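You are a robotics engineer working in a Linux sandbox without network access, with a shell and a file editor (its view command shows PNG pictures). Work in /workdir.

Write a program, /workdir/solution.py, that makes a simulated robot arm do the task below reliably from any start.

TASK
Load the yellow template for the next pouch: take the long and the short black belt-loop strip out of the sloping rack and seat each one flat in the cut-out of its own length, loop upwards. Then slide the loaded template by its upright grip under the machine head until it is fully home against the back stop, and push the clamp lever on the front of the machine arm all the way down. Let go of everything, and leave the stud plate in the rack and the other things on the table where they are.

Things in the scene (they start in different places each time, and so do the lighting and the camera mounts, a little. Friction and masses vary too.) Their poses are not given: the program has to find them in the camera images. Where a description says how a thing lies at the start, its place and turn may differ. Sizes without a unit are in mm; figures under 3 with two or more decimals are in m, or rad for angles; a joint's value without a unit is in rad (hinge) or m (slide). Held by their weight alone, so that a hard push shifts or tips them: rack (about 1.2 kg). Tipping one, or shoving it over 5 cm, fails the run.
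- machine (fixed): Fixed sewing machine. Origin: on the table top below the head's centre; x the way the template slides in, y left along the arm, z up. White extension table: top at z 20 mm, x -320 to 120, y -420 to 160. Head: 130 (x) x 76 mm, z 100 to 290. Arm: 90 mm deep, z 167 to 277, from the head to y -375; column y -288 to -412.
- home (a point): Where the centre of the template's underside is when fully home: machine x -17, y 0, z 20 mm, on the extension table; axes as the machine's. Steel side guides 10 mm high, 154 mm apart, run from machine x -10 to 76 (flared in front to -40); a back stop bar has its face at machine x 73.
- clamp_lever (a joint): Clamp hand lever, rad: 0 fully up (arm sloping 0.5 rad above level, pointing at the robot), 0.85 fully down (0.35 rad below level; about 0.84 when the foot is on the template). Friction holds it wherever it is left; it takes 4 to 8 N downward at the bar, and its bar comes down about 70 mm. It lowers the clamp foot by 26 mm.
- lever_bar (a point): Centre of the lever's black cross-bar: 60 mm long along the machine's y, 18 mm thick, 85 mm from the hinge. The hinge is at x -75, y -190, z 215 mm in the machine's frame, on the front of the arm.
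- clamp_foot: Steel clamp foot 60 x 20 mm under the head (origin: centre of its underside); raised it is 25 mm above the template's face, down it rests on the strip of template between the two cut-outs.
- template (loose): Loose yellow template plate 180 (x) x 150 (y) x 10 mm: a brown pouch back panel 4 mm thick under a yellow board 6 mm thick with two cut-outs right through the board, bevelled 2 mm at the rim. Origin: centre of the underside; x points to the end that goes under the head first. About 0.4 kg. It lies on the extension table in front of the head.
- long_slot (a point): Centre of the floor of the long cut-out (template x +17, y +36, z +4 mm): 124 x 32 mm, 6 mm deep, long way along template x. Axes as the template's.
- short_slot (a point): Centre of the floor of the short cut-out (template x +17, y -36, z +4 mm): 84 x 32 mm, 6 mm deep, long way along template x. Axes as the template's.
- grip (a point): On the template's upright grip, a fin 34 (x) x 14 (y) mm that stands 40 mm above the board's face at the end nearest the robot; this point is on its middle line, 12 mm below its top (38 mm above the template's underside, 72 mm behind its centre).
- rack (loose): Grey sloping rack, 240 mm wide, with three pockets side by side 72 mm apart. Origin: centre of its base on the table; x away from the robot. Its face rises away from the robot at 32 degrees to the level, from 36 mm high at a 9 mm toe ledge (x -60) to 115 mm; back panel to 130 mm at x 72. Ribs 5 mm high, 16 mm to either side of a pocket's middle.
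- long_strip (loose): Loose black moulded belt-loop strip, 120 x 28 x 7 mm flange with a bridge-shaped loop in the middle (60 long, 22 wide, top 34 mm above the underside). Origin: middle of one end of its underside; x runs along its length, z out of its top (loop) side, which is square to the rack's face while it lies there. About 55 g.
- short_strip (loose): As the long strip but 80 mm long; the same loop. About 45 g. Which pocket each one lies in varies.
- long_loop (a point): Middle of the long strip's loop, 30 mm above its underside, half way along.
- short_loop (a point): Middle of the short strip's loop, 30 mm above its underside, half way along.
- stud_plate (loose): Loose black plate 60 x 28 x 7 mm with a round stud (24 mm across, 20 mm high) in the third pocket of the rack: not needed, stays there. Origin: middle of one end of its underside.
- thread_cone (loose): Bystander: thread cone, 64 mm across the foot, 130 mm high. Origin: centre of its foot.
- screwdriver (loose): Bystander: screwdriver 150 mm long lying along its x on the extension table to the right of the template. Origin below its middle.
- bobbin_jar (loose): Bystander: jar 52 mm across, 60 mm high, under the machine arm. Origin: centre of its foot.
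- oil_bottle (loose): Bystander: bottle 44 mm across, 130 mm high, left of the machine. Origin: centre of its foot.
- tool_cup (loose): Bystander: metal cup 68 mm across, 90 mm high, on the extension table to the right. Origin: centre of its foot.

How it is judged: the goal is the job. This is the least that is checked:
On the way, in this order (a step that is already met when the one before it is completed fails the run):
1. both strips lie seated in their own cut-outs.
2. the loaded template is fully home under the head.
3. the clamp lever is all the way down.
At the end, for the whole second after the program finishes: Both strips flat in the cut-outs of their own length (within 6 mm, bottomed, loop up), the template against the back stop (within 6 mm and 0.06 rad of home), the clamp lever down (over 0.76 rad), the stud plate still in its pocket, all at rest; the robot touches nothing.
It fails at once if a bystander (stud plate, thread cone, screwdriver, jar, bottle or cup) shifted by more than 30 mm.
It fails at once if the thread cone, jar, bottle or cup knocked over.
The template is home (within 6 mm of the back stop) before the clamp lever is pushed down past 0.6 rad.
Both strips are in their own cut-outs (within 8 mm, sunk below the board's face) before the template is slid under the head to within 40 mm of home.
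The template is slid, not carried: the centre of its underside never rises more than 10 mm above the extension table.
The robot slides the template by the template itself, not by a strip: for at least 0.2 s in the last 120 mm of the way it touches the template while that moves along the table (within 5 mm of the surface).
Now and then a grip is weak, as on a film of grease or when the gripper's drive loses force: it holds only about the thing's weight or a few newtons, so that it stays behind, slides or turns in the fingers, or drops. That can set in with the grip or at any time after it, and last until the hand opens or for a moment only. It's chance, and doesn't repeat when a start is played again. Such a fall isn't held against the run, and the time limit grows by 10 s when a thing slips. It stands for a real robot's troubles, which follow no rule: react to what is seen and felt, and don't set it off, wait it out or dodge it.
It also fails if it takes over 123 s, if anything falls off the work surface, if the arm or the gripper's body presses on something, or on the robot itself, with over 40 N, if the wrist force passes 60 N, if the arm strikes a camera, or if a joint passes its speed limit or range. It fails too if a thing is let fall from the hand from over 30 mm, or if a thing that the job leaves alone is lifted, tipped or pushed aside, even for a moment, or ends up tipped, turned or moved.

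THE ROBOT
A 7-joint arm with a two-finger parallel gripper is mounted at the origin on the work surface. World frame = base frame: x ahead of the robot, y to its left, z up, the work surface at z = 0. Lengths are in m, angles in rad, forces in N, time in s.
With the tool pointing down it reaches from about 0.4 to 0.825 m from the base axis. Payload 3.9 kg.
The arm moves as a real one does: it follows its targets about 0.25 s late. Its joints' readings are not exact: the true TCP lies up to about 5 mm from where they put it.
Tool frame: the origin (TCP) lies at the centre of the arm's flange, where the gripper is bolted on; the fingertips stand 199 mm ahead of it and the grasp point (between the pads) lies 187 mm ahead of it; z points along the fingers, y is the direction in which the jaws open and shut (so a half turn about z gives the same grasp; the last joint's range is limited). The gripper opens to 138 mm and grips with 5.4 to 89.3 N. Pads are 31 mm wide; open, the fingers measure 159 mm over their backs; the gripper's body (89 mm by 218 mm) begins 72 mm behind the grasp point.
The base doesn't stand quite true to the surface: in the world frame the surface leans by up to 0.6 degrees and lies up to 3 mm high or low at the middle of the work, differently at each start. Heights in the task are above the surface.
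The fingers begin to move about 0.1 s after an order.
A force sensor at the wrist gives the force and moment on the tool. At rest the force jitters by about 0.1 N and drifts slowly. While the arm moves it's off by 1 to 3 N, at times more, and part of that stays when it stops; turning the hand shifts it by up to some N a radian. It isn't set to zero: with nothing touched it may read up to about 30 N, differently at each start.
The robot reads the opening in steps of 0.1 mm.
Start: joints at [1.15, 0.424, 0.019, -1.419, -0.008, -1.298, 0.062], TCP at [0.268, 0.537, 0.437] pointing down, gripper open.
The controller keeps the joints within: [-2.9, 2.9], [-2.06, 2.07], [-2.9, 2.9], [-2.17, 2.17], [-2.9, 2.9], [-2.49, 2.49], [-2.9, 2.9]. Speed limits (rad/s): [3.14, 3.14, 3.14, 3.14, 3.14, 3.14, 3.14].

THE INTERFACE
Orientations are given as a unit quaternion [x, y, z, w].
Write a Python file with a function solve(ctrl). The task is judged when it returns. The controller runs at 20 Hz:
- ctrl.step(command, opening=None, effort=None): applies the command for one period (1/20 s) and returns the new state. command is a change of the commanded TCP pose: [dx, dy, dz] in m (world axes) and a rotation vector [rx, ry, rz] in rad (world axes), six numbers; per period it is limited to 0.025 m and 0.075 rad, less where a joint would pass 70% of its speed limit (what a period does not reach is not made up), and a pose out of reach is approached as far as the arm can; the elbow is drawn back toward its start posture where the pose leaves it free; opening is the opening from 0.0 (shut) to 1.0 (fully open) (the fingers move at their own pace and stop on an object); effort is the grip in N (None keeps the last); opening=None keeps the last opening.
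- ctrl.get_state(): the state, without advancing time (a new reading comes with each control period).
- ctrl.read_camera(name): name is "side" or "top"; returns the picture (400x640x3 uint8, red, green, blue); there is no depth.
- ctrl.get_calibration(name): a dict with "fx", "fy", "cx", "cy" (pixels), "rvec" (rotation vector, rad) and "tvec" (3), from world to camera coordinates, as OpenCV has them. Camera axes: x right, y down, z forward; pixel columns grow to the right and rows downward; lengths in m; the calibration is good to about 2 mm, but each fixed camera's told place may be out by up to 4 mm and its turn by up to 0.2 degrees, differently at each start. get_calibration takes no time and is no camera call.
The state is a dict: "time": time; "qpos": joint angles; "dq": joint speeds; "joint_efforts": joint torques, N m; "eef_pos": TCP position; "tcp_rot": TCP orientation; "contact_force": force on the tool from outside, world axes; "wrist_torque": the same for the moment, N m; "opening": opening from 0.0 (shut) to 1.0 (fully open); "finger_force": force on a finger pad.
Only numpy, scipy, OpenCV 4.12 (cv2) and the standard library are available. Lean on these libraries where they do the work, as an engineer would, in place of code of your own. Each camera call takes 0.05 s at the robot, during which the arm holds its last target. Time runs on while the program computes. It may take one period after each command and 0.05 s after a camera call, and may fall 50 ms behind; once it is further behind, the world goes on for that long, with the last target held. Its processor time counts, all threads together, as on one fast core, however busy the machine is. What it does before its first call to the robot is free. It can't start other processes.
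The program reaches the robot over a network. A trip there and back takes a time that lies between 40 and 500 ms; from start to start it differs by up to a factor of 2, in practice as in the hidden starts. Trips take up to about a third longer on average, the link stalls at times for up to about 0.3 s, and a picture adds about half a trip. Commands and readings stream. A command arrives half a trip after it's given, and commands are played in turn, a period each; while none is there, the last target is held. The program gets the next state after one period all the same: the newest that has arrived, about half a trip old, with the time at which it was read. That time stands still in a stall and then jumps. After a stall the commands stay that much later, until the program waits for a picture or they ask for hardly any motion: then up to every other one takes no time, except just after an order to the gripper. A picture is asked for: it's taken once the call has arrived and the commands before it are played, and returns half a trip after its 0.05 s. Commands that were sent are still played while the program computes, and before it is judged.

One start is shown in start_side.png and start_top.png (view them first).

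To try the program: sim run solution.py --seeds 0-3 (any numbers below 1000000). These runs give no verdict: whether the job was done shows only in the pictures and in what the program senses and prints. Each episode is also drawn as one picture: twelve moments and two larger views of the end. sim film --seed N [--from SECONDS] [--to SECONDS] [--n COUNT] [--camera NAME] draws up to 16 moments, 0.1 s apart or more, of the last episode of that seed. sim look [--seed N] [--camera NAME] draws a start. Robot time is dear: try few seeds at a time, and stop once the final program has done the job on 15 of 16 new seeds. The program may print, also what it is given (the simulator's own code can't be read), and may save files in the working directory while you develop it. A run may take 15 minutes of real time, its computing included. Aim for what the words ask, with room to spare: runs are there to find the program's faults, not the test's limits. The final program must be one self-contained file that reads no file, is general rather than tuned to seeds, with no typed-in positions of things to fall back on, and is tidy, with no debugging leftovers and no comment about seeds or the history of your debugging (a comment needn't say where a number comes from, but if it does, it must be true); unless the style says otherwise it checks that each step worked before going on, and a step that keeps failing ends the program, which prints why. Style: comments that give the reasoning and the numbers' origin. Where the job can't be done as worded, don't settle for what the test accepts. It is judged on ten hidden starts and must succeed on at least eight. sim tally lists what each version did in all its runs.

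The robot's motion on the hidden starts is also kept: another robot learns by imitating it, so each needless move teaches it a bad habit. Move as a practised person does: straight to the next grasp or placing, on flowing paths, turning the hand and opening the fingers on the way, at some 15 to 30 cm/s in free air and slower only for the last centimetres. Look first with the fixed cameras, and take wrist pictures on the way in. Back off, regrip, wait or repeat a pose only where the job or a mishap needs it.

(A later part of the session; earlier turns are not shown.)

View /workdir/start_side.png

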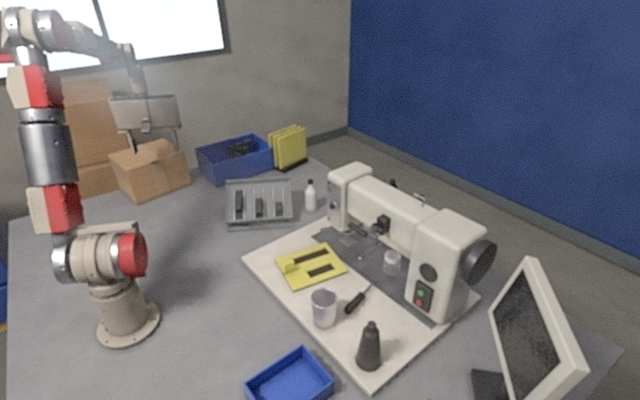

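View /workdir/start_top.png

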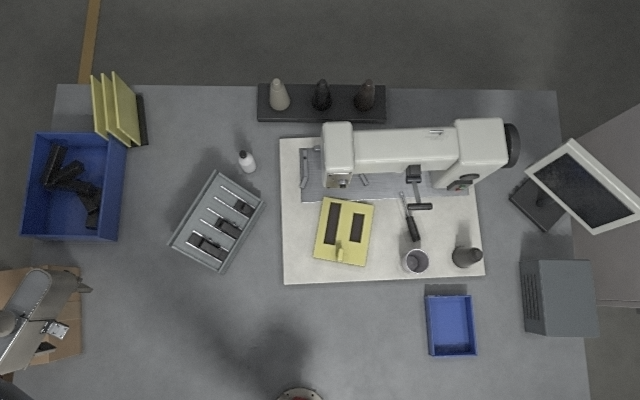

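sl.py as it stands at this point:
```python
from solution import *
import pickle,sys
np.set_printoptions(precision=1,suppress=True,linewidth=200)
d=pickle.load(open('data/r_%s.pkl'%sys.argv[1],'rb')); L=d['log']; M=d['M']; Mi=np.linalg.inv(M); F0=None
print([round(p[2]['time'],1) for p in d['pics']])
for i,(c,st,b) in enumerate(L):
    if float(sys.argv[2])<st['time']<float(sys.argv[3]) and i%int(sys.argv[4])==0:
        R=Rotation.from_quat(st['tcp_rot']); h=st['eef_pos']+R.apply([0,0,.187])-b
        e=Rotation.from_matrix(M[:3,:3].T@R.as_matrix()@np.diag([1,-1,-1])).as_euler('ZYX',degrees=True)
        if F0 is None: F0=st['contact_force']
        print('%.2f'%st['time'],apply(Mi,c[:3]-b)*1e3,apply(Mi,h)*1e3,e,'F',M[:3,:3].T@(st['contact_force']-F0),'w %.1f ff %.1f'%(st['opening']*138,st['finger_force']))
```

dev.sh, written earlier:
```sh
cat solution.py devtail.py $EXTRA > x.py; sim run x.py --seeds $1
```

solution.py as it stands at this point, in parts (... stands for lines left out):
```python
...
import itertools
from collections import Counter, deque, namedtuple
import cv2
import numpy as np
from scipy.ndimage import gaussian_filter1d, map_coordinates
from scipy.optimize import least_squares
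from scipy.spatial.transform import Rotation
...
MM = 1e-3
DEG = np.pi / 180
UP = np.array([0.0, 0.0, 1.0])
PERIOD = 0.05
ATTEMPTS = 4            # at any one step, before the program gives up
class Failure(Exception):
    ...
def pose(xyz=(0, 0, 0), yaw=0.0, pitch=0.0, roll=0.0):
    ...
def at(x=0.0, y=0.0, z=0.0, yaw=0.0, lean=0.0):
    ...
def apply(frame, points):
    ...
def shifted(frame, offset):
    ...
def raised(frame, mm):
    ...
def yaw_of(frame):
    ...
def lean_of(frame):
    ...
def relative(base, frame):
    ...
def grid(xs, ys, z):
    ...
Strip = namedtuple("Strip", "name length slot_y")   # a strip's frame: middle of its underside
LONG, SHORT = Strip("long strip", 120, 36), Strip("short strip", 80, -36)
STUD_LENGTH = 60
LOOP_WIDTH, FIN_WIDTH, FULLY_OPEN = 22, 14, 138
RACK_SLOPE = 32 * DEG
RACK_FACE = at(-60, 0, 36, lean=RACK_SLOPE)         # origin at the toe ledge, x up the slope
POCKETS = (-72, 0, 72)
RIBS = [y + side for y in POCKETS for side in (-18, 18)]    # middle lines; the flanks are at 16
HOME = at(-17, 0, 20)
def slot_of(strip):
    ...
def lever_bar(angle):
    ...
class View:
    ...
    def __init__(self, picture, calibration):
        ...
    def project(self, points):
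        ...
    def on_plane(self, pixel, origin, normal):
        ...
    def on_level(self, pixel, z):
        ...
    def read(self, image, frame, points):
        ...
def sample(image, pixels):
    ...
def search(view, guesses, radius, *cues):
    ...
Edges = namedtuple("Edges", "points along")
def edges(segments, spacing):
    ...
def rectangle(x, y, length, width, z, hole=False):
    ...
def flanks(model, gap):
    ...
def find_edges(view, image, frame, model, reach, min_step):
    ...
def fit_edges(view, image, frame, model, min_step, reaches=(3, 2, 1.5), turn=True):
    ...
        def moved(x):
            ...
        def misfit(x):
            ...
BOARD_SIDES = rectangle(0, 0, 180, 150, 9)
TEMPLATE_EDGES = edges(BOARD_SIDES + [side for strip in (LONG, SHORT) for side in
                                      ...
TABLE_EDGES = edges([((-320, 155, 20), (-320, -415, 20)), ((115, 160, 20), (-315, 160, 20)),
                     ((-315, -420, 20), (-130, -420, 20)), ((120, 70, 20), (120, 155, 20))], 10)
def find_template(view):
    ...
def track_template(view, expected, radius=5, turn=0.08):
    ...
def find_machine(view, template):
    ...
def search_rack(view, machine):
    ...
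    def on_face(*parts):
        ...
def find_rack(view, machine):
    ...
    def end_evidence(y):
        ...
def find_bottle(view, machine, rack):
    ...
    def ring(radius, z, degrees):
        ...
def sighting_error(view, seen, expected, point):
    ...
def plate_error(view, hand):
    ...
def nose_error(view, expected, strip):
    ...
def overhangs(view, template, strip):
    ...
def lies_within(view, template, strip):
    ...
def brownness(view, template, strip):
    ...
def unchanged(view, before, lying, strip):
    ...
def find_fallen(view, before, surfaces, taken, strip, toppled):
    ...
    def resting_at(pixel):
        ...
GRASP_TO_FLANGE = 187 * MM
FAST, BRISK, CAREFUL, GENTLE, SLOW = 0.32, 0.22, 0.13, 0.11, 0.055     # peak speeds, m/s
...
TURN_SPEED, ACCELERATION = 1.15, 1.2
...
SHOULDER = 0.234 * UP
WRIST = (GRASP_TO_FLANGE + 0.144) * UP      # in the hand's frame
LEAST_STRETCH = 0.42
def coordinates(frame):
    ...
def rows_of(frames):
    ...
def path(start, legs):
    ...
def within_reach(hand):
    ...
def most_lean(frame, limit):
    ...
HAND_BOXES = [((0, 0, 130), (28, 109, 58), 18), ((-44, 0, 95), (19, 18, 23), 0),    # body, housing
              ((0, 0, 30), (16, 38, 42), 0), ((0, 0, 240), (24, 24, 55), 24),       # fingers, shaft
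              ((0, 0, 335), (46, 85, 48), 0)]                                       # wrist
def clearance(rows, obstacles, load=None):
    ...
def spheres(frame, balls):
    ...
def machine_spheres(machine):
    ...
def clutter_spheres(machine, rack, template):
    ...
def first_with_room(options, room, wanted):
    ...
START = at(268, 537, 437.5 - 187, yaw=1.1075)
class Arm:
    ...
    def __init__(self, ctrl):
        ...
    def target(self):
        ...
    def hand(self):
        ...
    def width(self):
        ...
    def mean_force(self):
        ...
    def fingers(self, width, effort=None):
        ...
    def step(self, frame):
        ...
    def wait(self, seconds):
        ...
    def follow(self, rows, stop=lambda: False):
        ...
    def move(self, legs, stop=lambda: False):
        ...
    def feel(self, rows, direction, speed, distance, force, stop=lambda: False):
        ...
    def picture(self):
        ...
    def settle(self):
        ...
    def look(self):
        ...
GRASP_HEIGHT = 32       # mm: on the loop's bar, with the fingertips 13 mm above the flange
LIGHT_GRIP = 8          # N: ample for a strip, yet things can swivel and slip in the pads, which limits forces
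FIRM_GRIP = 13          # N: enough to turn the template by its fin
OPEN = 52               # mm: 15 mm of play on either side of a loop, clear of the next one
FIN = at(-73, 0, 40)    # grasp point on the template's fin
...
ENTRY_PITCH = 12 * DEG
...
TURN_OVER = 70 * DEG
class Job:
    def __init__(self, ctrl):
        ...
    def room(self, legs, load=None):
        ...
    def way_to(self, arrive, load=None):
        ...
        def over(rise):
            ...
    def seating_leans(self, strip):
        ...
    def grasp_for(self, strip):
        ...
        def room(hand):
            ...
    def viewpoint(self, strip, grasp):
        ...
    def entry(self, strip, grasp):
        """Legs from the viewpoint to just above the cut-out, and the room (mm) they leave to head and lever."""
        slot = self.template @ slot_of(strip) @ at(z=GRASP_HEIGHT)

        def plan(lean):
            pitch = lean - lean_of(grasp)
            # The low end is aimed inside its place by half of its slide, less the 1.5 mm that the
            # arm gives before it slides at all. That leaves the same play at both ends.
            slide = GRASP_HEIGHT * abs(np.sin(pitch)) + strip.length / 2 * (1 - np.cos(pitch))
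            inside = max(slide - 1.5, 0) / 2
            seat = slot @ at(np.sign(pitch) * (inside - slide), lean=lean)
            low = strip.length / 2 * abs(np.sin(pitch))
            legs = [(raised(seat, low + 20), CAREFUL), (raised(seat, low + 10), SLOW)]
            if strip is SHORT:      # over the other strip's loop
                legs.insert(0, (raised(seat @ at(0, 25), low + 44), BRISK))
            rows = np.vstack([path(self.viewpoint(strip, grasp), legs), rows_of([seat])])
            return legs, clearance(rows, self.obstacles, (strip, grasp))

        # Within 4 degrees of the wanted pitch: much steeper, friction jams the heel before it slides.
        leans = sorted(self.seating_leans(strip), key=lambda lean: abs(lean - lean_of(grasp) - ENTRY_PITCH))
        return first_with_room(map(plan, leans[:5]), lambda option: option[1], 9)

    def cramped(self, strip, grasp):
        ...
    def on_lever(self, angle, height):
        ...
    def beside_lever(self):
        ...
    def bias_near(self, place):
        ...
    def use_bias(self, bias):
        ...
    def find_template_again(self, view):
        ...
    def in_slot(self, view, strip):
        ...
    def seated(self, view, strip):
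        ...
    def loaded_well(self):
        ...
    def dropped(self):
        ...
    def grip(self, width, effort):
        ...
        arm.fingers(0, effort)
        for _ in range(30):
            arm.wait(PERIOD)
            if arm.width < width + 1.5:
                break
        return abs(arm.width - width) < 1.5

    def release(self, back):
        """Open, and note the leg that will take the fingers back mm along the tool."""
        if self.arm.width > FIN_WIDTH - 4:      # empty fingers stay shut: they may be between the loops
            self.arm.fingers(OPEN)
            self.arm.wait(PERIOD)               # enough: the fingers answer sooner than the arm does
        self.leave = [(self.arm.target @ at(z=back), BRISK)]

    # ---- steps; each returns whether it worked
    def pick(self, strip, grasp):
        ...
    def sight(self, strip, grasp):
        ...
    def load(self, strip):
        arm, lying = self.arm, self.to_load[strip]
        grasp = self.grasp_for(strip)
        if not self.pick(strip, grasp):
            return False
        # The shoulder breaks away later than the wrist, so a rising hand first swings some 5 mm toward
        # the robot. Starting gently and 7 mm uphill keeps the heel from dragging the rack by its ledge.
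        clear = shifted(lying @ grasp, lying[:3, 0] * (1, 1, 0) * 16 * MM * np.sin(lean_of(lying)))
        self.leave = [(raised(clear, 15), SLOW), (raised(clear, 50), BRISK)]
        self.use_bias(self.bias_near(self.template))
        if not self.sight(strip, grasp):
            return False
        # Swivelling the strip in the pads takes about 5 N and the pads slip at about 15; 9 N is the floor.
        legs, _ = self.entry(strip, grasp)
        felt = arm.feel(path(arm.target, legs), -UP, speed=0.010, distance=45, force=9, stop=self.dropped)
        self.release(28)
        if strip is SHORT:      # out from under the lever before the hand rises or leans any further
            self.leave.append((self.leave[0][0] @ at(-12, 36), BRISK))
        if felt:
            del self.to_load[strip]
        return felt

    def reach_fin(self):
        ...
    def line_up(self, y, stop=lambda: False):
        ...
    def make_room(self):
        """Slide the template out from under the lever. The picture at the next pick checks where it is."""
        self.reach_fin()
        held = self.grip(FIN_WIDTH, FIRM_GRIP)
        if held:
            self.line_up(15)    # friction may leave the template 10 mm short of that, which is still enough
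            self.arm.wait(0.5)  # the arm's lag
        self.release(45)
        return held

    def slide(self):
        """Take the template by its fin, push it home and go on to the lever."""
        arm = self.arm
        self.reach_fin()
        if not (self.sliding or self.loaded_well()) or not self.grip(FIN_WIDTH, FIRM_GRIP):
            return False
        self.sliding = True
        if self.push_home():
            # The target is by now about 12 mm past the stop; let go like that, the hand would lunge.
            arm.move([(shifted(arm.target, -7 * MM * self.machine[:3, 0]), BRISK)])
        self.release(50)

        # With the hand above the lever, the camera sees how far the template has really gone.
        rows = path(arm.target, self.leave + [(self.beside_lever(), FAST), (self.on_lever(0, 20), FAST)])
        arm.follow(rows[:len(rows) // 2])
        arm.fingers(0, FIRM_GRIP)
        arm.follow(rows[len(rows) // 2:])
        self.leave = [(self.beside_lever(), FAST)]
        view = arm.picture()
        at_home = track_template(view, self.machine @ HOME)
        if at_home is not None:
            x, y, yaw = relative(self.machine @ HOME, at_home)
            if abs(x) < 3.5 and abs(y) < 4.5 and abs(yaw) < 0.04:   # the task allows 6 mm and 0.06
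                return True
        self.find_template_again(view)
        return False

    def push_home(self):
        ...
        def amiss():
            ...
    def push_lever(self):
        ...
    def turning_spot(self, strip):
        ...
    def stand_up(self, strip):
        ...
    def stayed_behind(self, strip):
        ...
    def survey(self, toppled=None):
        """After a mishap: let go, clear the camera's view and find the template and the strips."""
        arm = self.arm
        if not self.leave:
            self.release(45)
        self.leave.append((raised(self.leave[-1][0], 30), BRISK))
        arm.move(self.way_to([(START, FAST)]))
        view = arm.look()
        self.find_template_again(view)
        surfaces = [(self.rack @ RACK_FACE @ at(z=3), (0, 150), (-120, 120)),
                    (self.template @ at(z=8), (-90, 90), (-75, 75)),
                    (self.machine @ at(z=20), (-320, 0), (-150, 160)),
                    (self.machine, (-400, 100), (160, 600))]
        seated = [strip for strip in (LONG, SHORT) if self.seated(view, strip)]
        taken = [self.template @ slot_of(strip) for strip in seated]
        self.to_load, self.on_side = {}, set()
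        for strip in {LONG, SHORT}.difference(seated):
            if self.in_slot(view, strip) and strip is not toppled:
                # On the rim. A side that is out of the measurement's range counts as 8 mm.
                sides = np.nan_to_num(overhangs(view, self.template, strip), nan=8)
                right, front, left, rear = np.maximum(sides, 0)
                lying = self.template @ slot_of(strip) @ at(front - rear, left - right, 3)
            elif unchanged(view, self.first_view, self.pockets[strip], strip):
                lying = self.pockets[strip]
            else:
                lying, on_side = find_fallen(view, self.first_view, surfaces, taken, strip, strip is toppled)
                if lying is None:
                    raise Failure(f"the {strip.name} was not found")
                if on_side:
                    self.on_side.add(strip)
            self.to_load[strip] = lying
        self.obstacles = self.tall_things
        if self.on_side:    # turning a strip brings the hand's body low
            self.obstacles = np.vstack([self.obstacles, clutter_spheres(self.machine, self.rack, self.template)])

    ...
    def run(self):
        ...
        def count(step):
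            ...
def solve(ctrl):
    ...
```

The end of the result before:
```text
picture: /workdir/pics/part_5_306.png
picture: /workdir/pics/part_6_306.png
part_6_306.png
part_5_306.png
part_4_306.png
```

```bash
cd /workdir && cat > zoom.py <<'E'
import cv2,sys,numpy as np
a=cv2.imread(sys.argv[1]); x,y,w,h=map(int,sys.argv[2:6]); rows=[]
for r in range(a.shape[0]//225):
    rows.append(np.hstack([cv2.resize(a[r*225+y:r*225+y+h,c*300+x:c*300+x+w],None,fx=5,fy=5,interpolation=cv2.INTER_CUBIC) for c in range(4)]))
cv2.imwrite(sys.argv[6],np.vstack(rows))
E
python3 zoom.py pics/part_5_306.png 105 90 80 65 t.png 2>/dev/null;python3 zoom.py pics/part_6_306.png 105 90 80 65 t2.png 2>/dev/null
```

View /workdir/t.png

View /workdir/t2.png

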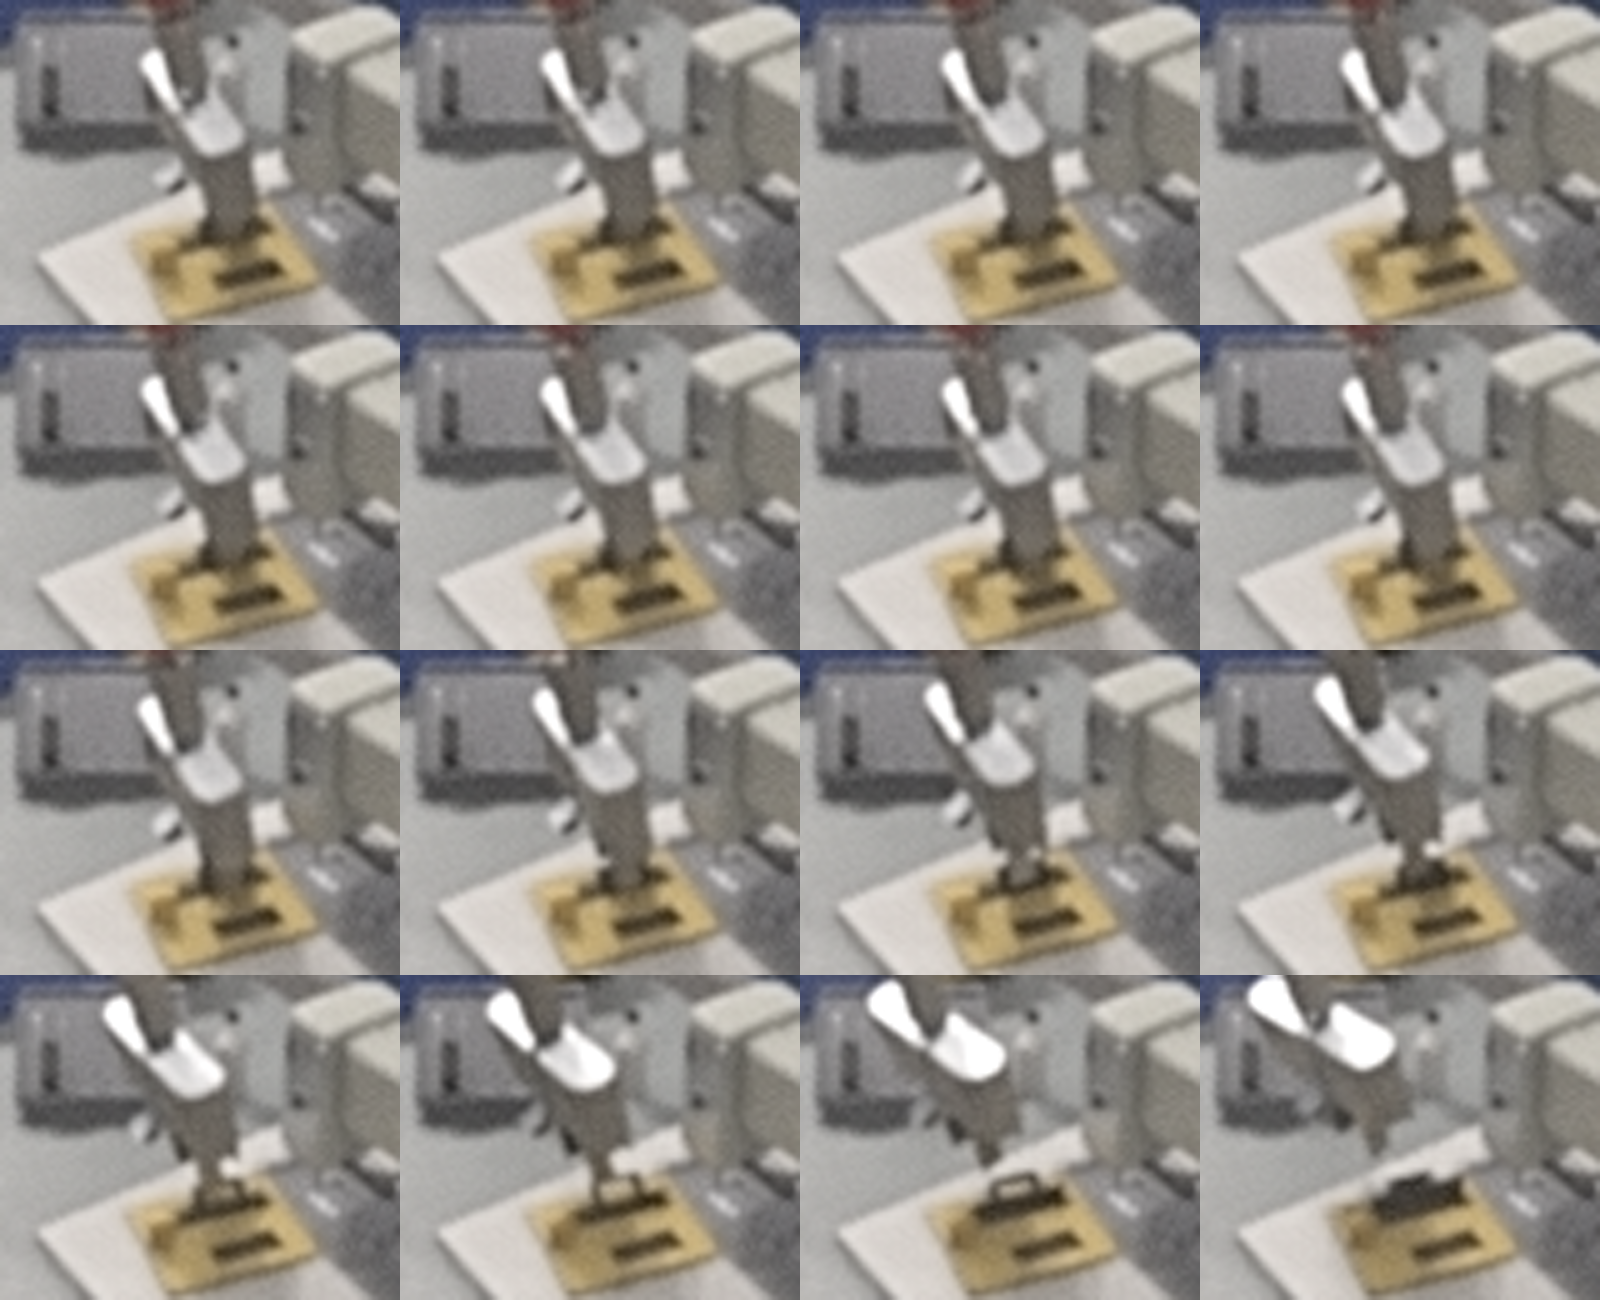

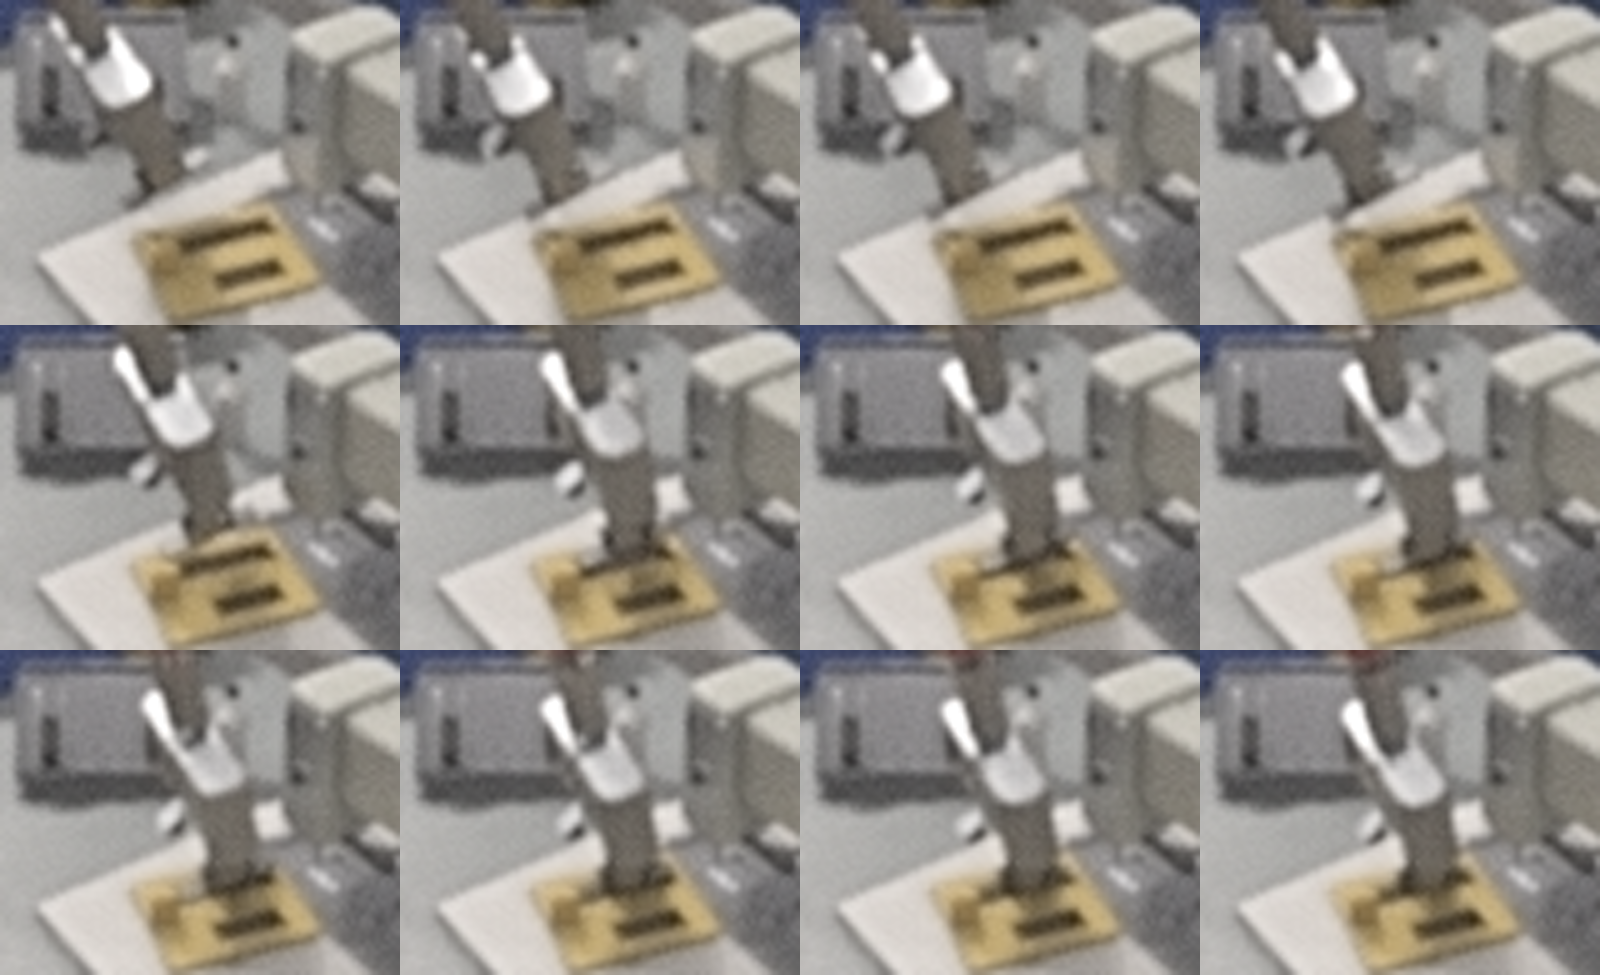

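```bash
cd /workdir && cat dry.py; cat > ex.py <<'E'
from solution import *
import pickle,glob,os,sys
np.set_printoptions(precision=1,suppress=True,linewidth=200)
fs=sorted(glob.glob('data/r_*.pkl'),key=os.path.getmtime)[-int(sys.argv[1]):]
def box(F,c,h,P):
    l=apply(np.linalg.inv(F),P)/MM; q=np.abs(l-c)-h
    return (np.linalg.norm(np.maximum(q,0),axis=1)+np.minimum(q.max(1),0)).min()
for f in fs:
    d=pickle.load(open(f,'rb')); L=d['log']; M=d['M']
    H=[];W=[];T=[]
    for c,st,b in L:
        t=pose(st['eef_pos']-b); t[:3,:3]=Rotation.from_quat(st['tcp_rot']).as_matrix()@np.diag([1,-1,-1]); H.append(t@pose((0,0,-.187)));W.append(st['opening']*138);T.append(st['time'])
    out=[]
    for i in range(1,len(L)):
        if 21<W[i-1]<23.5 and W[i]>=23.5 and min(W[max(0,i-15):i])>21 and max(W[max(0,i-15):i])<24 and relative(M,H[i])[1]<160:
            h=H[i-1]; 
            # the loop: level, top 2 mm above the nominal grasp point; height from the table
            loop=pose([h[0,3],h[1,3],(20+4+34)*MM],yaw_of(h))
            k=min(range(i,min(i+10,len(L))),key=lambda k:H[k][2,3])
            low=None
            for j in range(i,min(i+40,len(L)-1)):
              for u in (0,.25,.5,.75):
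                F=H[j].copy(); F[:3,3]=(1-u)*H[j][:3,3]+u*H[j+1][:3,3]
                P=apply(F,grid((-15.5,0,15.5),(-38,-26,26,38),-12)); l=apply(np.linalg.inv(loop),P)/MM
                m=(np.abs(l[:,0])<32)&(np.abs(l[:,1])<14)
                if m.any(): low=min(low if low is not None else 99,l[m,2].min())
            out.append('t%.0f zmin %.0f lean %.0f over %s'%(T[i],H[k][2,3]/MM,np.degrees(lean_of(h)),None if low is None else round(low)))
    print(f[7:12],out)
E
python3 ex.py 16 2>&1 | grep -v WARN
```

```text
import solution as S, pickle, numpy as np, builtins, time
from solution import *
np.set_printoptions(precision=1, suppress=True, linewidth=200)
S.print=lambda *a,**k:None
class C:
    def __init__(s,im,cal): s.im,s.cal=im,cal; s.T=START@at(z=187); s.w=1.; s.rows=[]; s.job=None; s.ph=''
    def get_state(s):
        H=s.T@at(z=-187); F=np.zeros(3); j=s.job
        if j:
            x,y,_=relative(j.machine,H); z=H[2,3]/MM
            if z<54 : F[2]=10
            if y<-150 and z<206: F[2]=10
            if s.ph=='slide' and x>-90 and z<70: F[0]=-10
        return dict(eef_pos=s.T[:3,3].copy(),tcp_rot=Rotation.from_matrix(s.T[:3,:3]@np.diag([1,-1,-1])).as_quat(),contact_force=F,dq=np.zeros(7),time=len(s.rows)*.05,opening=max(s.w,(14 if s.ph=='slide' else 22)/138))
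    def step(s,d,o=None,e=None):
        s.T=s.T.copy(); s.T[:3,3]+=d[:3]; s.T[:3,:3]=Rotation.from_rotvec(d[3:]).as_matrix()@s.T[:3,:3]
        if o is not None: s.w=o
        s.rows.append((s.ph,s.w,coordinates(s.T@at(z=-187)),np.linalg.norm(d[:3]),np.linalg.norm(d[3:]))); return s.get_state()
    def read_camera(s,n): return s.im
    def get_calibration(s,n): return s.cal
S.plate_error=S.nose_error=lambda *a:np.zeros(3); S.track_template=lambda v,e,*a:e; S.Job.seated=lambda *a:True
for n,(im,cal,*_) in enumerate(pickle.load(open('data/scenes.pkl','rb')),6):
    c=C(im,cal); t=time.process_time(); j=Job(c); c.job=j; out=[]; T=j.template
    try:
        for s in (LONG,SHORT):
            t0=time.process_time(); rm=j.entry(s,j.grasp_for(s))[1]; out.append('r%.1f %.0fms'%(rm,(time.process_time()-t0)*1e3))
            if s is SHORT and rm<7:
                c.ph='slide'; j.make_room(); T=j.template; out.append('ROOM'); mr=np.array([r[2] for r in c.rows if r[0]=='slide']); out.append('%.0f'%clearance(mr,j.obstacles)); c.rows=[r for r in c.rows if r[0]!='slide']
            c.ph=s.name; g=j.grasp_for(s); assert j.load(s); out+=[round(lean_of(g)/DEG),round(lean_of(j.arm.target)/DEG)]
            if s is SHORT:
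                r=np.array([r[2] for r in c.rows if r[0]==s.name and r[1]==0]); loop=spheres(T@slot_of(LONG),[(x,y,30,4) for x in range(-26,27,6) for y in(-7,7)]); cl=clearance(r,loop,(s,g))
        c.ph='slide'; assert j.slide(); c.ph='lever'; assert j.push_lever()
    except Failure as e: print(n,e); continue
    R={p:np.array([r[2] for r in c.rows if r[0]==p]) for p in (LONG.name,SHORT.name,'slide')}
    reach=[min(np.linalg.norm(apply(pose(x[:3],*x[3:]),(0,0,.331))-(0,0,.234)) for x in r)*1e3 for r in R.values()]
    r=R['slide']; cs=[clearance(r[i:i+1],j.obstacles) for i in range(len(r))]; out.append('@%d/%d'%(np.argmin(cs),len(r)))
    k=[i for i,x in enumerate([x for x in c.rows if x[0]=='slide']) if x[1]==0][0]
    hb=S.HAND_BOXES; S.HAND_BOXES=[((0,y,30),(16,5.5,42),0) for y in(-31.5,31.5)]
    ob=np.vstack([spheres(T@slot_of(q),[(x,y,30,4) for x in range(-26,27,6) for y in(-7,7)]) for q in (LONG,SHORT)]+[spheres(T,[(x,0,43,7) for x in range(-82,-61,5)])])
    out.append('fing %.0f'%clearance(r[:k],ob)); S.HAND_BOXES=hb
    zc=max(r[2][2] for r in c.rows if r[1]==0 and r[0][-5:]=='strip')
    print(n,np.array(relative(j.machine,T))*[1,1,100],out,'room',np.array([clearance(r,j.obstacles) for r in R.values()]),'loop %.0f'%cl,'reach',np.round(reach),'zmax %.0f t %.1f rot %.3f'%(zc*1e3,len(c.rows)*.05,max(r[4] for r in c.rows)),len(j.obstacles))
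94356 ['t12 zmin 52 lean 6 over 8', 't23 zmin 48 lean 6 over -5']
95505 ['t13 zmin 51 lean 6 over 6', 't23 zmin 48 lean 6 over -6']
98329 ['t14 zmin 51 lean 6 over 6', 't24 zmin 49 lean 6 over -2']
96762 ['t12 zmin 50 lean 6 over 3', 't22 zmin 47 lean 6 over -3']
2325. ['t14 zmin 50 lean 6 over 5', 't24 zmin 48 lean 8 over -3']
96668 ['t14 zmin 49 lean 6 over 4', 't24 zmin 46 lean 6 over -3']
96059 ['t12 zmin 52 lean 6 over 8', 't31 zmin 50 lean -2 over 5', 't50 zmin 47 lean 6 over -1']
97326 ['t13 zmin 53 lean 6 over 87', 't32 zmin 48 lean 6 over 42', 't49 zmin 52 lean 12 over -2', 't66 zmin 49 lean 14 over -7']
95211 ['t13 zmin 49 lean 6 over 5', 't36 zmin 44 lean 10 over -3']
96474 ['t52 zmin 50 lean 6 over 6', 't63 zmin 50 lean -2 over 1']
97093 ['t12 zmin 58 lean -10 over 18', 't22 zmin 57 lean -6 over 9']
95140 ['t14 zmin 50 lean 6 over 6', 't25 zmin 47 lean -10 over 0']
97899 ['t14 zmin 50 lean 12 over 17', 't28 zmin 53 lean -4 over 5']
89802 ['t16 zmin 44 lean 12 over 9', 't36 zmin 40 lean -4 over -10']
93062 ['t13 zmin 55 lean 4 over 17', 't27 zmin 54 lean -6 over 6']
97345 ['t14 zmin 48 lean 12 over None', 't30 zmin 45 lean 4 over -4']
```

```bash
cd /workdir && python3 dry.py 2>&1 | grep -v WARN > dry_old.txt; python3 - <<'E'
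s=open('solution.py').read()
def rep(a,b,n=1):
    global s
    assert s.count(a)==n,(a,s.count(a)); s=s.replace(a,b)
rep('''    def release(self, back):
        """Open, and note the leg that will take the fingers back mm along the tool."""
''','''    def release(self):
        """Open, and note the leg that will take the fingertips over what they held.

        They reach up to 22 mm below its top, a hand that presses has its target up to 15 mm lower
        still, and the arm starts to rise later than it starts to swing. Hence 55 mm.
        """
''')
rep('''        self.leave = [(self.arm.target @ at(z=back), BRISK)]
''','''        hand = self.arm.target      # back along the tool, unless it leans toward the head
        self.leave = [(hand @ at(z=55) if lean_of(hand) > 0 else raised(hand, 55), BRISK)]
''')
rep("self.release(28)","self.release()")
rep("self.release(45)","self.release()",2)
rep("self.release(50)","self.release()")
rep("        self.leave.append((raised(self.leave[-1][0], 30), BRISK))","        self.leave.append((raised(self.leave[-1][0], 20), BRISK))")
open('solution.py','w').write(s)
E
python3 dry.py 2>&1 | grep -v WARN > dry_new.txt; python3 - <<'E'
import re,numpy as np
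for f in('dry_old.txt','dry_new.txt'):
    L=open('/workdir/'+f).read().splitlines()
    R=np.array([[float(x) for x in re.search(r"room \[(.*?)\]",l).group(1).split()] for l in L]); F=[int(re.search(r'fing (-?\d+)',l).group(1)) for l in L]
    print(f,len(L),np.sort(R,axis=0)[:8].T,np.sort(F)[:8], sum('ROOM' in l for l in L))
E
sort -t'[' -k4 dry_new.txt | head -3
```

```text
dry_old.txt 74 [[11.1 15.1 18.3 19.2 22.2 22.2 22.7 31.5]
 [ 8.5  9.   9.4  9.4  9.8  9.9 10.2 10.5]
 [ 9.4  9.8 10.3 10.7 11.  11.4 12.  12. ]] [9 9 9 9 9 9 9 9] 4
dry_new.txt 74 [[11.1 15.1 18.3 19.2 22.2 22.2 22.7 31.5]
 [ 8.9  9.   9.4  9.4  9.8  9.9 10.2 10.6]
 [ 5.6  7.6  7.7  8.2  8.7  9.4  9.5  9.6]] [15 15 15 15 15 15 15 15] 4
12 [-174.6  -16.2  -21.4] ['r34.2 4ms', -2, 10, 'r41.3 3ms', 0, 12, '@70/109', 'fing 15'] room [11.1 42.1 17.1] loop 14 reach [460. 432. 428.] zmax 144 t 26.6 rot 0.057 76
23 [-163.8   22.8  -16. ] ['r32.1 3ms', 0, 12, 'r40.7 3ms', 0, 12, '@76/115', 'fing 15'] room [15.1 53.  17.1] loop 14 reach [508. 451. 459.] zmax 144 t 26.9 rot 0.057 76
75 [-154.3   17.8   24.6] ['r31.7 3ms', 0, 12, 'r24.6 3ms', -4, 8, '@69/108', 'fing 15'] room [18.3 24.6 17.1] loop 13 reach [432. 428. 430.] zmax 165 t 24.4 rot 0.057 76
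```

```bash
cd /workdir && python3 - <<'E'
s=open('solution.py').read()
def rep(a,b,n=1):
    global s
    assert s.count(a)==n,(a,s.count(a)); s=s.replace(a,b)
rep("rows = np.vstack([path(self.viewpoint(strip, grasp), legs), rows_of([seat])])",
    "rows = np.vstack([path(self.viewpoint(strip, grasp), legs), rows_of([seat, raised(seat, 45)])])")
rep('''"""Legs from the viewpoint to just above the cut-out, and the room (mm) they leave to head and lever."""''',
    '''"""Legs from the viewpoint to just above the cut-out, and the room (mm) on the way in and out."""''')
open('solution.py','w').write(s)
E
python3 dry.py 2>&1 | grep -v WARN > dry_new.txt; python3 - <<'E'
import re,numpy as np
for f in('dry_new.txt',):
    L=open('/workdir/'+f).read().splitlines()
    R=np.array([[float(x) for x in re.search(r"room \[(.*?)\]",l).group(1).split()] for l in L]); F=[int(re.search(r'fing (-?\d+)',l).group(1)) for l in L]
    print(f,len(L),np.sort(R,axis=0)[:8].T,np.sort(F)[:8], sum('ROOM' in l for l in L))
    for i in np.argsort(R[:,2])[:6]: print(L[i])
    for l in L:
        if 'ROOM' in l: print(l)
E
```

```text
dry_new.txt 74 [[11.1 15.1 18.3 19.2 22.2 22.2 22.7 31.5]
 [ 8.9  9.3  9.4  9.4  9.8  9.9 10.2 10.6]
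 [ 7.6  8.2  9.3  9.4  9.5  9.8  9.8  9.9]] [15 15 15 15 15 15 15 15] 5
49 [-162.7  -29.4   28. ] ['r32.2 4ms', 0, 12, 'r11.8 8ms', -14, -4, '@9/122', 'fing 15'] room [35.1  8.9  7.6] loop 13 reach [433. 433. 428.] zmax 234 t 26.4 rot 0.042 76
16 [-165.3  -27.1   19.7] ['r31.9 3ms', 0, 12, 'r9.6 8ms', -20, -8, '@8/118', 'fing 15'] room [22.7 12.2  8.2] loop 13 reach [434. 443. 431.] zmax 143 t 25.6 rot 0.054 76
51 [-158.1  -16.4   12.9] ['r23.3 3ms', 0, 12, 'r9.6 8ms', -18, -8, '@0/112', 'fing 15'] room [44.8  9.3  9.3] loop 12 reach [427. 459. 446.] zmax 144 t 26.2 rot 0.054 76
57 [-171.6  -21.1   12.8] ['r35.3 3ms', 0, 12, 'r8.8 13ms', -24, -12, '@7/117', 'fing 15'] room [55.5 12.4  9.4] loop 13 reach [474. 493. 434.] zmax 143 t 26.4 rot 0.057 76
46 [-152.5  -25.    15.7] ['r20.2 3ms', 0, 12, 'r9.7 8ms', -16, -6, '@0/116', 'fing 15'] room [40.5  9.4  9.5] loop 13 reach [469. 531. 483.] zmax 143 t 24.3 rot 0.050 76
35 [-181.7  -32.3   23.4] ['r48.3 4ms', 0, 12, 'r13.3 10ms', -24, -14, '@9/126', 'fing 15'] room [55.7 15.8  9.8] loop 12 reach [437. 459. 430.] zmax 143 t 25.8 rot 0.057 76
29 [-150.   15.    0.] ['r37.9 4ms', -2, 10, 'r-2.7 10ms', 'ROOM', '66', -14, -2, '@0/107', 'fing 15'] room [63.7 15.2 15.3] loop 14 reach [420. 435. 428.] zmax 143 t 24.9 rot 0.057 76
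33 [-150.   15.    0.] ['r25.1 3ms', -2, 10, 'r6.7 15ms', 'ROOM', '53', 0, 12, '@67/106', 'fing 15'] room [47.2 28.  17.1] loop 14 reach [437. 440. 443.] zmax 142 t 23.9 rot 0.057 76
38 [-150.   15.   -0.] ['r16.3 3ms', 0, 12, 'r-0.3 14ms', 'ROOM', '46', -12, 0, '@68/107', 'fing 15'] room [39.4 19.5 17.1] loop 14 reach [439. 420. 431.] zmax 141 t 24.9 rot 0.053 76
58 [-150.   15.   -0.] ['r13.5 3ms', 0, 12, 'r-3.0 9ms', 'ROOM', '47', -14, -2, '@0/106', 'fing 15'] room [40.1 15.2 15.3] loop 14 reach [421. 432. 428.] zmax 143 t 25.4 rot 0.057 76
64 [-150.   15.   -0.] ['r17.9 3ms', 0, 12, 'r5.3 14ms', 'ROOM', '47', -6, 6, '@67/106', 'fing 15'] room [40.6 26.  17.1] loop 14 reach [444. 420. 444.] zmax 143 t 24.9 rot 0.057 76
```

```bash
cd /workdir && sh dev.sh 306,49 2>&1 | grep -v WARN | tee f2.txt; python3 ex.py 2 2>&1 | grep -v WARN
```

```text
seed 306: ran (49.9 s, 0.38 s of it while the program computed)
  peaks (forces smoothed over 0.04 s; joint_speed as a share of its limit): {'wrist_N': 24.82, 'joint_speed': 0.49}
  printed:
    6.3 pick True w 22.0 
    14.4 load True w 22.0 
    17.6 loaded_well True w 52.0 
    18.3 pick True w 22.0 
    19.5 load False w 7.1 
    20.1 stayed_behind False w 0.4 
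    24.1 survey None w 0.4 [('short strip', array([-161.4 ,  408.59,    1.  ]), False)]
    27.1 loaded_well True w 52.0 
    28.3 pick True w 22.4 
    36.5 load True w 22.0 
    38.2 loaded_well True w 52.0 
    42.6 push_home True w 14.1 
    45.0 slide True w 0.4 
    47.9 push_lever True w 0.4 
    id 99588 t 47.9
seed 49: ran (44.4 s, 0.33 s of it while the program computed)
  peaks (forces smoothed over 0.04 s; joint_speed as a share of its limit): {'wrist_N': 22.36, 'joint_speed': 0.43}
  printed:
    5.9 pick True w 22.0 
    13.0 load True w 22.0 
    16.5 loaded_well True w 52.0 
    17.1 pick True w 22.1 
    24.2 load True w 22.0 
    26.2 loaded_well True w 52.0 
    29.2 push_home False w 6.6 
    31.1 slide False w 0.4 
    37.5 push_home True w 14.1 
    39.8 slide True w 0.4 
    42.6 push_lever True w 0.4 
    id 94168 t 42.6
seed 49 drawn, picture: /workdir/pics/film_61_49.png
seed 306 drawn, picture: /workdir/pics/film_61_306.png
2 run
99588 ['t15 zmin 47 lean 12 over 14', 't37 zmin 47 lean 12 over 20']
94168 ['t13 zmin 47 lean 12 over 70', 't25 zmin 48 lean -4 over 47']
```

```bash
cd /workdir && python3 sl.py 94168 26 31 2 2>&1 | grep -v WARN; python3 sl.py 99588 18 20.2 2 2>&1 | grep -v WARN; python3 - <<'E' 2>&1 | grep -v WARN
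import pickle,cv2,numpy as np
d=pickle.load(open('data/r_99588.pkl','rb'))
o=[cv2.resize(p[0][80:320,100:380,::-1],None,fx=2,fy=2,interpolation=cv2.INTER_CUBIC) for p in d['pics'] if 19<p[2]['time']<25 or p[2]['time']<1]
cv2.imwrite('t.png',np.hstack(o))
E
```

View /workdir/t.png

```text
[0.3, 4.4, 9.2, 16.5, 20.6, 26.2, 31.1, 39.8, 43.0]
26.22 [-234.2  -49.9   60. ] [-235.1  -51.9   65.1] [ 16.3 -12.    0. ] F [0. 0. 0.] w 52.0 ff 0.0
26.32 [-234.2  -49.9   60. ] [-234.7  -51.3   62.3] [ 16.3 -12.   -0. ] F [ 0.4 -0.2 -0. ] w 52.0 ff 0.0
26.43 [-234.2  -49.9   60. ] [-234.5  -50.7   61. ] [ 16.3 -12.   -0. ] F [ 0.4 -0.3  0.2] w 52.0 ff 0.0
26.52 [-234.2  -49.9   60. ] [-234.2  -49.9   60.4] [ 16.4 -12.   -0. ] F [ 0.3 -0.1 -0.1] w 52.0 ff 0.0
26.62 [-234.2  -49.9   60. ] [-233.8  -48.9   60.1] [ 16.5 -12.   -0. ] F [ 0.3 -0.1 -0.2] w 52.0 ff 0.0
26.73 [-234.2  -49.9   60. ] [-233.5  -48.2   59.9] [ 16.6 -12.    0. ] F [ 0.6 -0.2  0.1] w 52.0 ff 0.0
26.82 [-234.2  -49.9   60. ] [-233.6  -48.3   59.8] [ 16.6 -12.    0. ] F [-0.  -0.  -0.1] w 39.0 ff 0.0
26.93 [-234.2  -49.9   60. ] [-233.4  -48.9   59.9] [ 16.5 -12.   -0. ] F [ 1.4 -2.8 -1.8] w 14.3 ff 13.7
27.02 [-234.1  -49.8   60. ] [-233.6  -49.1   59.8] [ 16.5 -12.   -0. ] F [ 0.2 -0.5  1.3] w 14.1 ff 13.0
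27.12 [-233.9  -48.8   60. ] [-233.6  -49.2   59.8] [ 16.4 -12.   -0. ] F [0.7 0.2 0.5] w 14.1 ff 13.0
27.23 [-233.2  -45.5   60. ] [-233.7  -49.3   59.8] [ 16.4 -12.    0. ] F [1.3 0.8 0.3] w 14.0 ff 13.0
27.32 [-231.9  -39.8   60. ] [-233.8  -49.4   59.8] [ 16.4 -12.    0. ] F [1.2 0.7 0.1] w 14.0 ff 13.0
27.42 [-230.2  -32.1   60. ] [-233.8  -49.3   59.8] [ 16.3 -12.    0. ] F [ 0.1 -1.5  0. ] w 14.0 ff 13.0
27.52 [-228.2  -23.4   60. ] [-233.9  -48.9   59.8] [ 15.7 -11.9   0. ] F [0.2 0.4 1.2] w 14.0 ff 13.0
27.62 [-226.3  -14.9   60. ] [-234.2  -47.1   59.5] [ 14.2 -11.5   0. ] F [-0.5 -2.1  0.6] w 14.1 ff 13.0
27.73 [-224.8   -7.9   60. ] [-233.1  -41.5   59.4] [ 11.8 -11.    0.2] F [-0.9 -2.3  0.7] w 14.0 ff 13.0
27.82 [-223.7   -3.    60. ] [-231.9  -34.1   59. ] [  9.4 -10.4   0.2] F [ 0.7 -2.   0.1] w 14.0 ff 13.0
27.93 [-223.1   -0.5   60. ] [-231.2  -25.8   58.2] [ 6.9 -9.7  0.3] F [ 0.1 -2.2 -0.4] w 14.0 ff 13.0
28.02 [-223.   -0.   60.] [-231.   -17.8   57.3] [ 4.4 -9.1  0.3] F [ 0.8 -2.   1.4] w 14.0 ff 13.0
28.12 [-223.    0.   60.] [-231.   -10.9   56.7] [ 2.4 -8.4  0.3] F [ 0.1 -1.5  1.4] w 14.0 ff 13.0
28.22 [-222.1    0.    60. ] [-230.2   -6.6   56.6] [ 1.1 -8.1  0.3] F [ 0.1 -1.   1.5] w 14.0 ff 13.0
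28.32 [-219.3    0.    60. ] [-229.6   -3.5   56.6] [ 0.2 -7.8  0.3] F [ 0.6 -0.6 -1. ] w 14.0 ff 13.0
28.42 [-213.8    0.    60. ] [-228.    -2.1   57.4] [-0.1 -7.8  0.2] F [-0.9 -1.  -1.3] w 14.0 ff 13.0
28.51 [-205.6    0.    60. ] [-225.9   -1.4   58.2] [-0.1 -7.9  0.1] F [-0.1 -0.9 -1.8] w 14.0 ff 13.0
28.62 [-194.7    0.    60. ] [-223.9   -0.    58.5] [ 0.  -8.   0.1] F [-0.1 -0.7 -3.6] w 14.0 ff 13.0
28.72 [-181.7    0.    60. ] [-221.     0.3   58.7] [ 0.2 -8.3  0. ] F [-1.  -0.3 -4.3] w 14.0 ff 8.0
28.82 [-167.3    0.    60. ] [-214.     0.7   59.3] [ 0.3 -9.1 -0.1] F [-1.6  0.  -4.6] w 14.0 ff 8.0
28.93 [-152.4   -0.    60. ] [-202.8    1.3   60.3] [  0.2 -10.5  -0.1] F [-0.3 -1.   1.2] w 14.1 ff 8.0
29.02 [-137.8    0.    60. ] [-193.     1.3   60.2] [  0.2 -11.7  -0.1] F [-1.4  0.1  0.8] w 14.1 ff 8.0
29.12 [-124.4    0.    60. ] [-181.     1.3   59.9] [  0.2 -13.1  -0. ] F [-0.6  0.6 -0.2] w 13.6 ff 7.9
29.22 [-112.9    0.    60. ] [-166.4    1.6   60. ] [  0.3 -14.9  -0. ] F [1.  0.5 0.8] w 2.4 ff 0.0
29.32 [-114.    -0.    62.7] [-151.8    0.8   59.7] [  0.2 -16.7  -0. ] F [-0.2  0.8  0. ] w 0.4 ff 0.0
29.42 [-119.3   -0.3   77.3] [-139.3    0.4   59.6] [  0.1 -18.3   0. ] F [ 0.4 -0.8  0.8] w 0.4 ff 0.0
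29.52 [-128.2   -1.5  104.1] [-127.1    0.    59.6] [  0.1 -19.8   0. ] F [ 1.3 -1.3  0.3] w 0.4 ff 0.0
29.62 [-137.1   -3.8  135. ] [-120.4   -0.2   60.8] [  0.  -20.7   0. ] F [1.  0.5 0.1] w 0.4 ff 0.0
29.73 [-143.6   -7.1  163.7] [-120.3    0.1   64.6] [ -0.1 -20.7   0.2] F [ 1.4  1.8 -2.3] w 0.4 ff 0.0
29.82 [-149.6  -11.2  193.3] [-123.4   -1.4   79.5] [ -0.2 -20.7   0.2] F [ 0.6 -0.  -1.6] w 0.4 ff 0.0
29.93 [-155.8  -15.6  224.2] [-129.1   -2.7  105. ] [ -0.1 -20.2   0.2] F [ 0.9  0.8 -0.3] w 0.4 ff 0.0
30.02 [-161.   -23.8  252.4] [-134.4   -2.8  131.8] [  0.1 -19.3   0.3] F [ 0.7  0.8 -0.8] w 0.4 ff 0.0
30.12 [-164.2  -40.3  274.6] [-139.6   -3.3  159.8] [  0.4 -17.9   0.5] F [ 2.3  0.3 -1.5] w 0.4 ff 0.0
30.23 [-164.9  -65.1  288.8] [-145.5   -7.8  189.1] [  0.4 -16.3   0.5] F [-0.1 -0.7 -0.8] w 0.4 ff 0.0
30.32 [-163.4  -95.6  295. ] [-150.3  -12.7  215.7] [  0.5 -14.7   0.4] F [0.4 0.8 1.1] w 0.4 ff 0.0
30.43 [-160.7 -127.3  296.1] [-154.7  -23.8  244.1] [  0.5 -13.    0.4] F [0.1 1.3 1.2] w 0.4 ff 0.0
30.52 [-158.1 -155.6  296.4] [-157.5  -41.4  265.6] [  0.4 -11.9   0.3] F [ 0.1  1.  -1.4] w 0.4 ff 0.0
30.62 [-156.2 -176.3  296.6] [-158.3  -66.5  282.2] [  0.5 -11.3   0. ] F [-0.2  1.7  1.1] w 0.4 ff 0.0
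30.73 [-155.2 -187.3  296.7] [-158.2  -94.8  290.3] [  0.4 -10.7  -0.1] F [ 0.5 -1.   0.8] w 0.4 ff 0.0
30.82 [-155.  -190.   296.8] [-157.7 -122.1  294.1] [  0.2 -10.5  -0.2] F [-0.3 -0.8 -0.4] w 0.4 ff 0.0
[0.3, 4.7, 9.8, 17.6, 20.1, 24.1, 27.1, 32.1, 38.2, 45.0, 48.5]
18.06 [-170.6  394.3   84.3] [-170.6  394.2   84.1] [ 57.3 -32.   -0. ] F [0. 0. 0.] w 50.0 ff 0.0
18.06 [-170.6  394.3   84.3] [-170.6  394.2   84.1] [ 57.3 -32.   -0. ] F [0. 0. 0.] w 50.0 ff 0.0
18.30 [-170.5  395.4   84.3] [-171.   396.1   84.1] [ 57.4 -32.1  -0.1] F [1.  1.7 0.4] w 22.0 ff 8.0
18.41 [-170.4  395.6   85. ] [-171.8  395.4   83.6] [ 57.4 -32.   -0.1] F [0.8 0.4 0.2] w 22.0 ff 3.4
18.51 [-169.6  396.8   87.9] [-172.1  394.7   83. ] [ 57.3 -31.9   0. ] F [0.8 0.6 0.3] w 22.1 ff 1.0
18.60 [-168.4  398.7   92.6] [-172.6  394.5   82.6] [ 57.2 -31.8   0.1] F [ 0.2  0.5 -0.1] w 22.0 ff 1.0
18.71 [-167.3  400.5   97.8] [-173.2  394.5   82.4] [ 57.2 -31.8   0.1] F [0.3 0.3 0.2] w 22.0 ff 1.0
18.81 [-166.7  401.1  109.4] [-172.9  394.7   82.6] [ 57.2 -31.8   0.1] F [0.3 0.6 0.2] w 22.1 ff 1.0
18.90 [-166.5  399.3  124.9] [-172.   395.1   83.3] [ 57.2 -31.9   0.1] F [0.2 0.2 0.1] w 22.1 ff 1.0
19.01 [-166.3  394.7  133.3] [-171.3  395.8   84.1] [ 57.3 -31.9   0.1] F [ 0.3  0.  -0.1] w 22.1 ff 1.0
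19.10 [-165.8  386.6  133.4] [-170.7  397.1   85.3] [ 57.  -31.9   0.4] F [ 0.7 -0.2 -0.5] w 22.0 ff 1.0
19.18 [-165.2  374.7  132.6] [-170.2  398.2   87.9] [ 57.  -31.8   0.4] F [-0.4  0.1 -0.4] w 22.0 ff 1.0
19.30 [-164.4  359.1  131.6] [-168.9  399.8   96.1] [ 57.  -31.8   0.3] F [ 0.3 -0.4 -0.9] w 22.1 ff 1.0
19.40 [-163.3  339.9  130.3] [-167.9  400.3  107.5] [ 57.  -31.9   0.2] F [ 1.4  1.  -0.6] w 22.1 ff 1.0
19.50 [-162.2  317.9  128.9] [-166.7  398.7  119.3] [ 56.5 -31.9   0.1] F [0.8 1.4 1.6] w 7.1 ff 0.0
```

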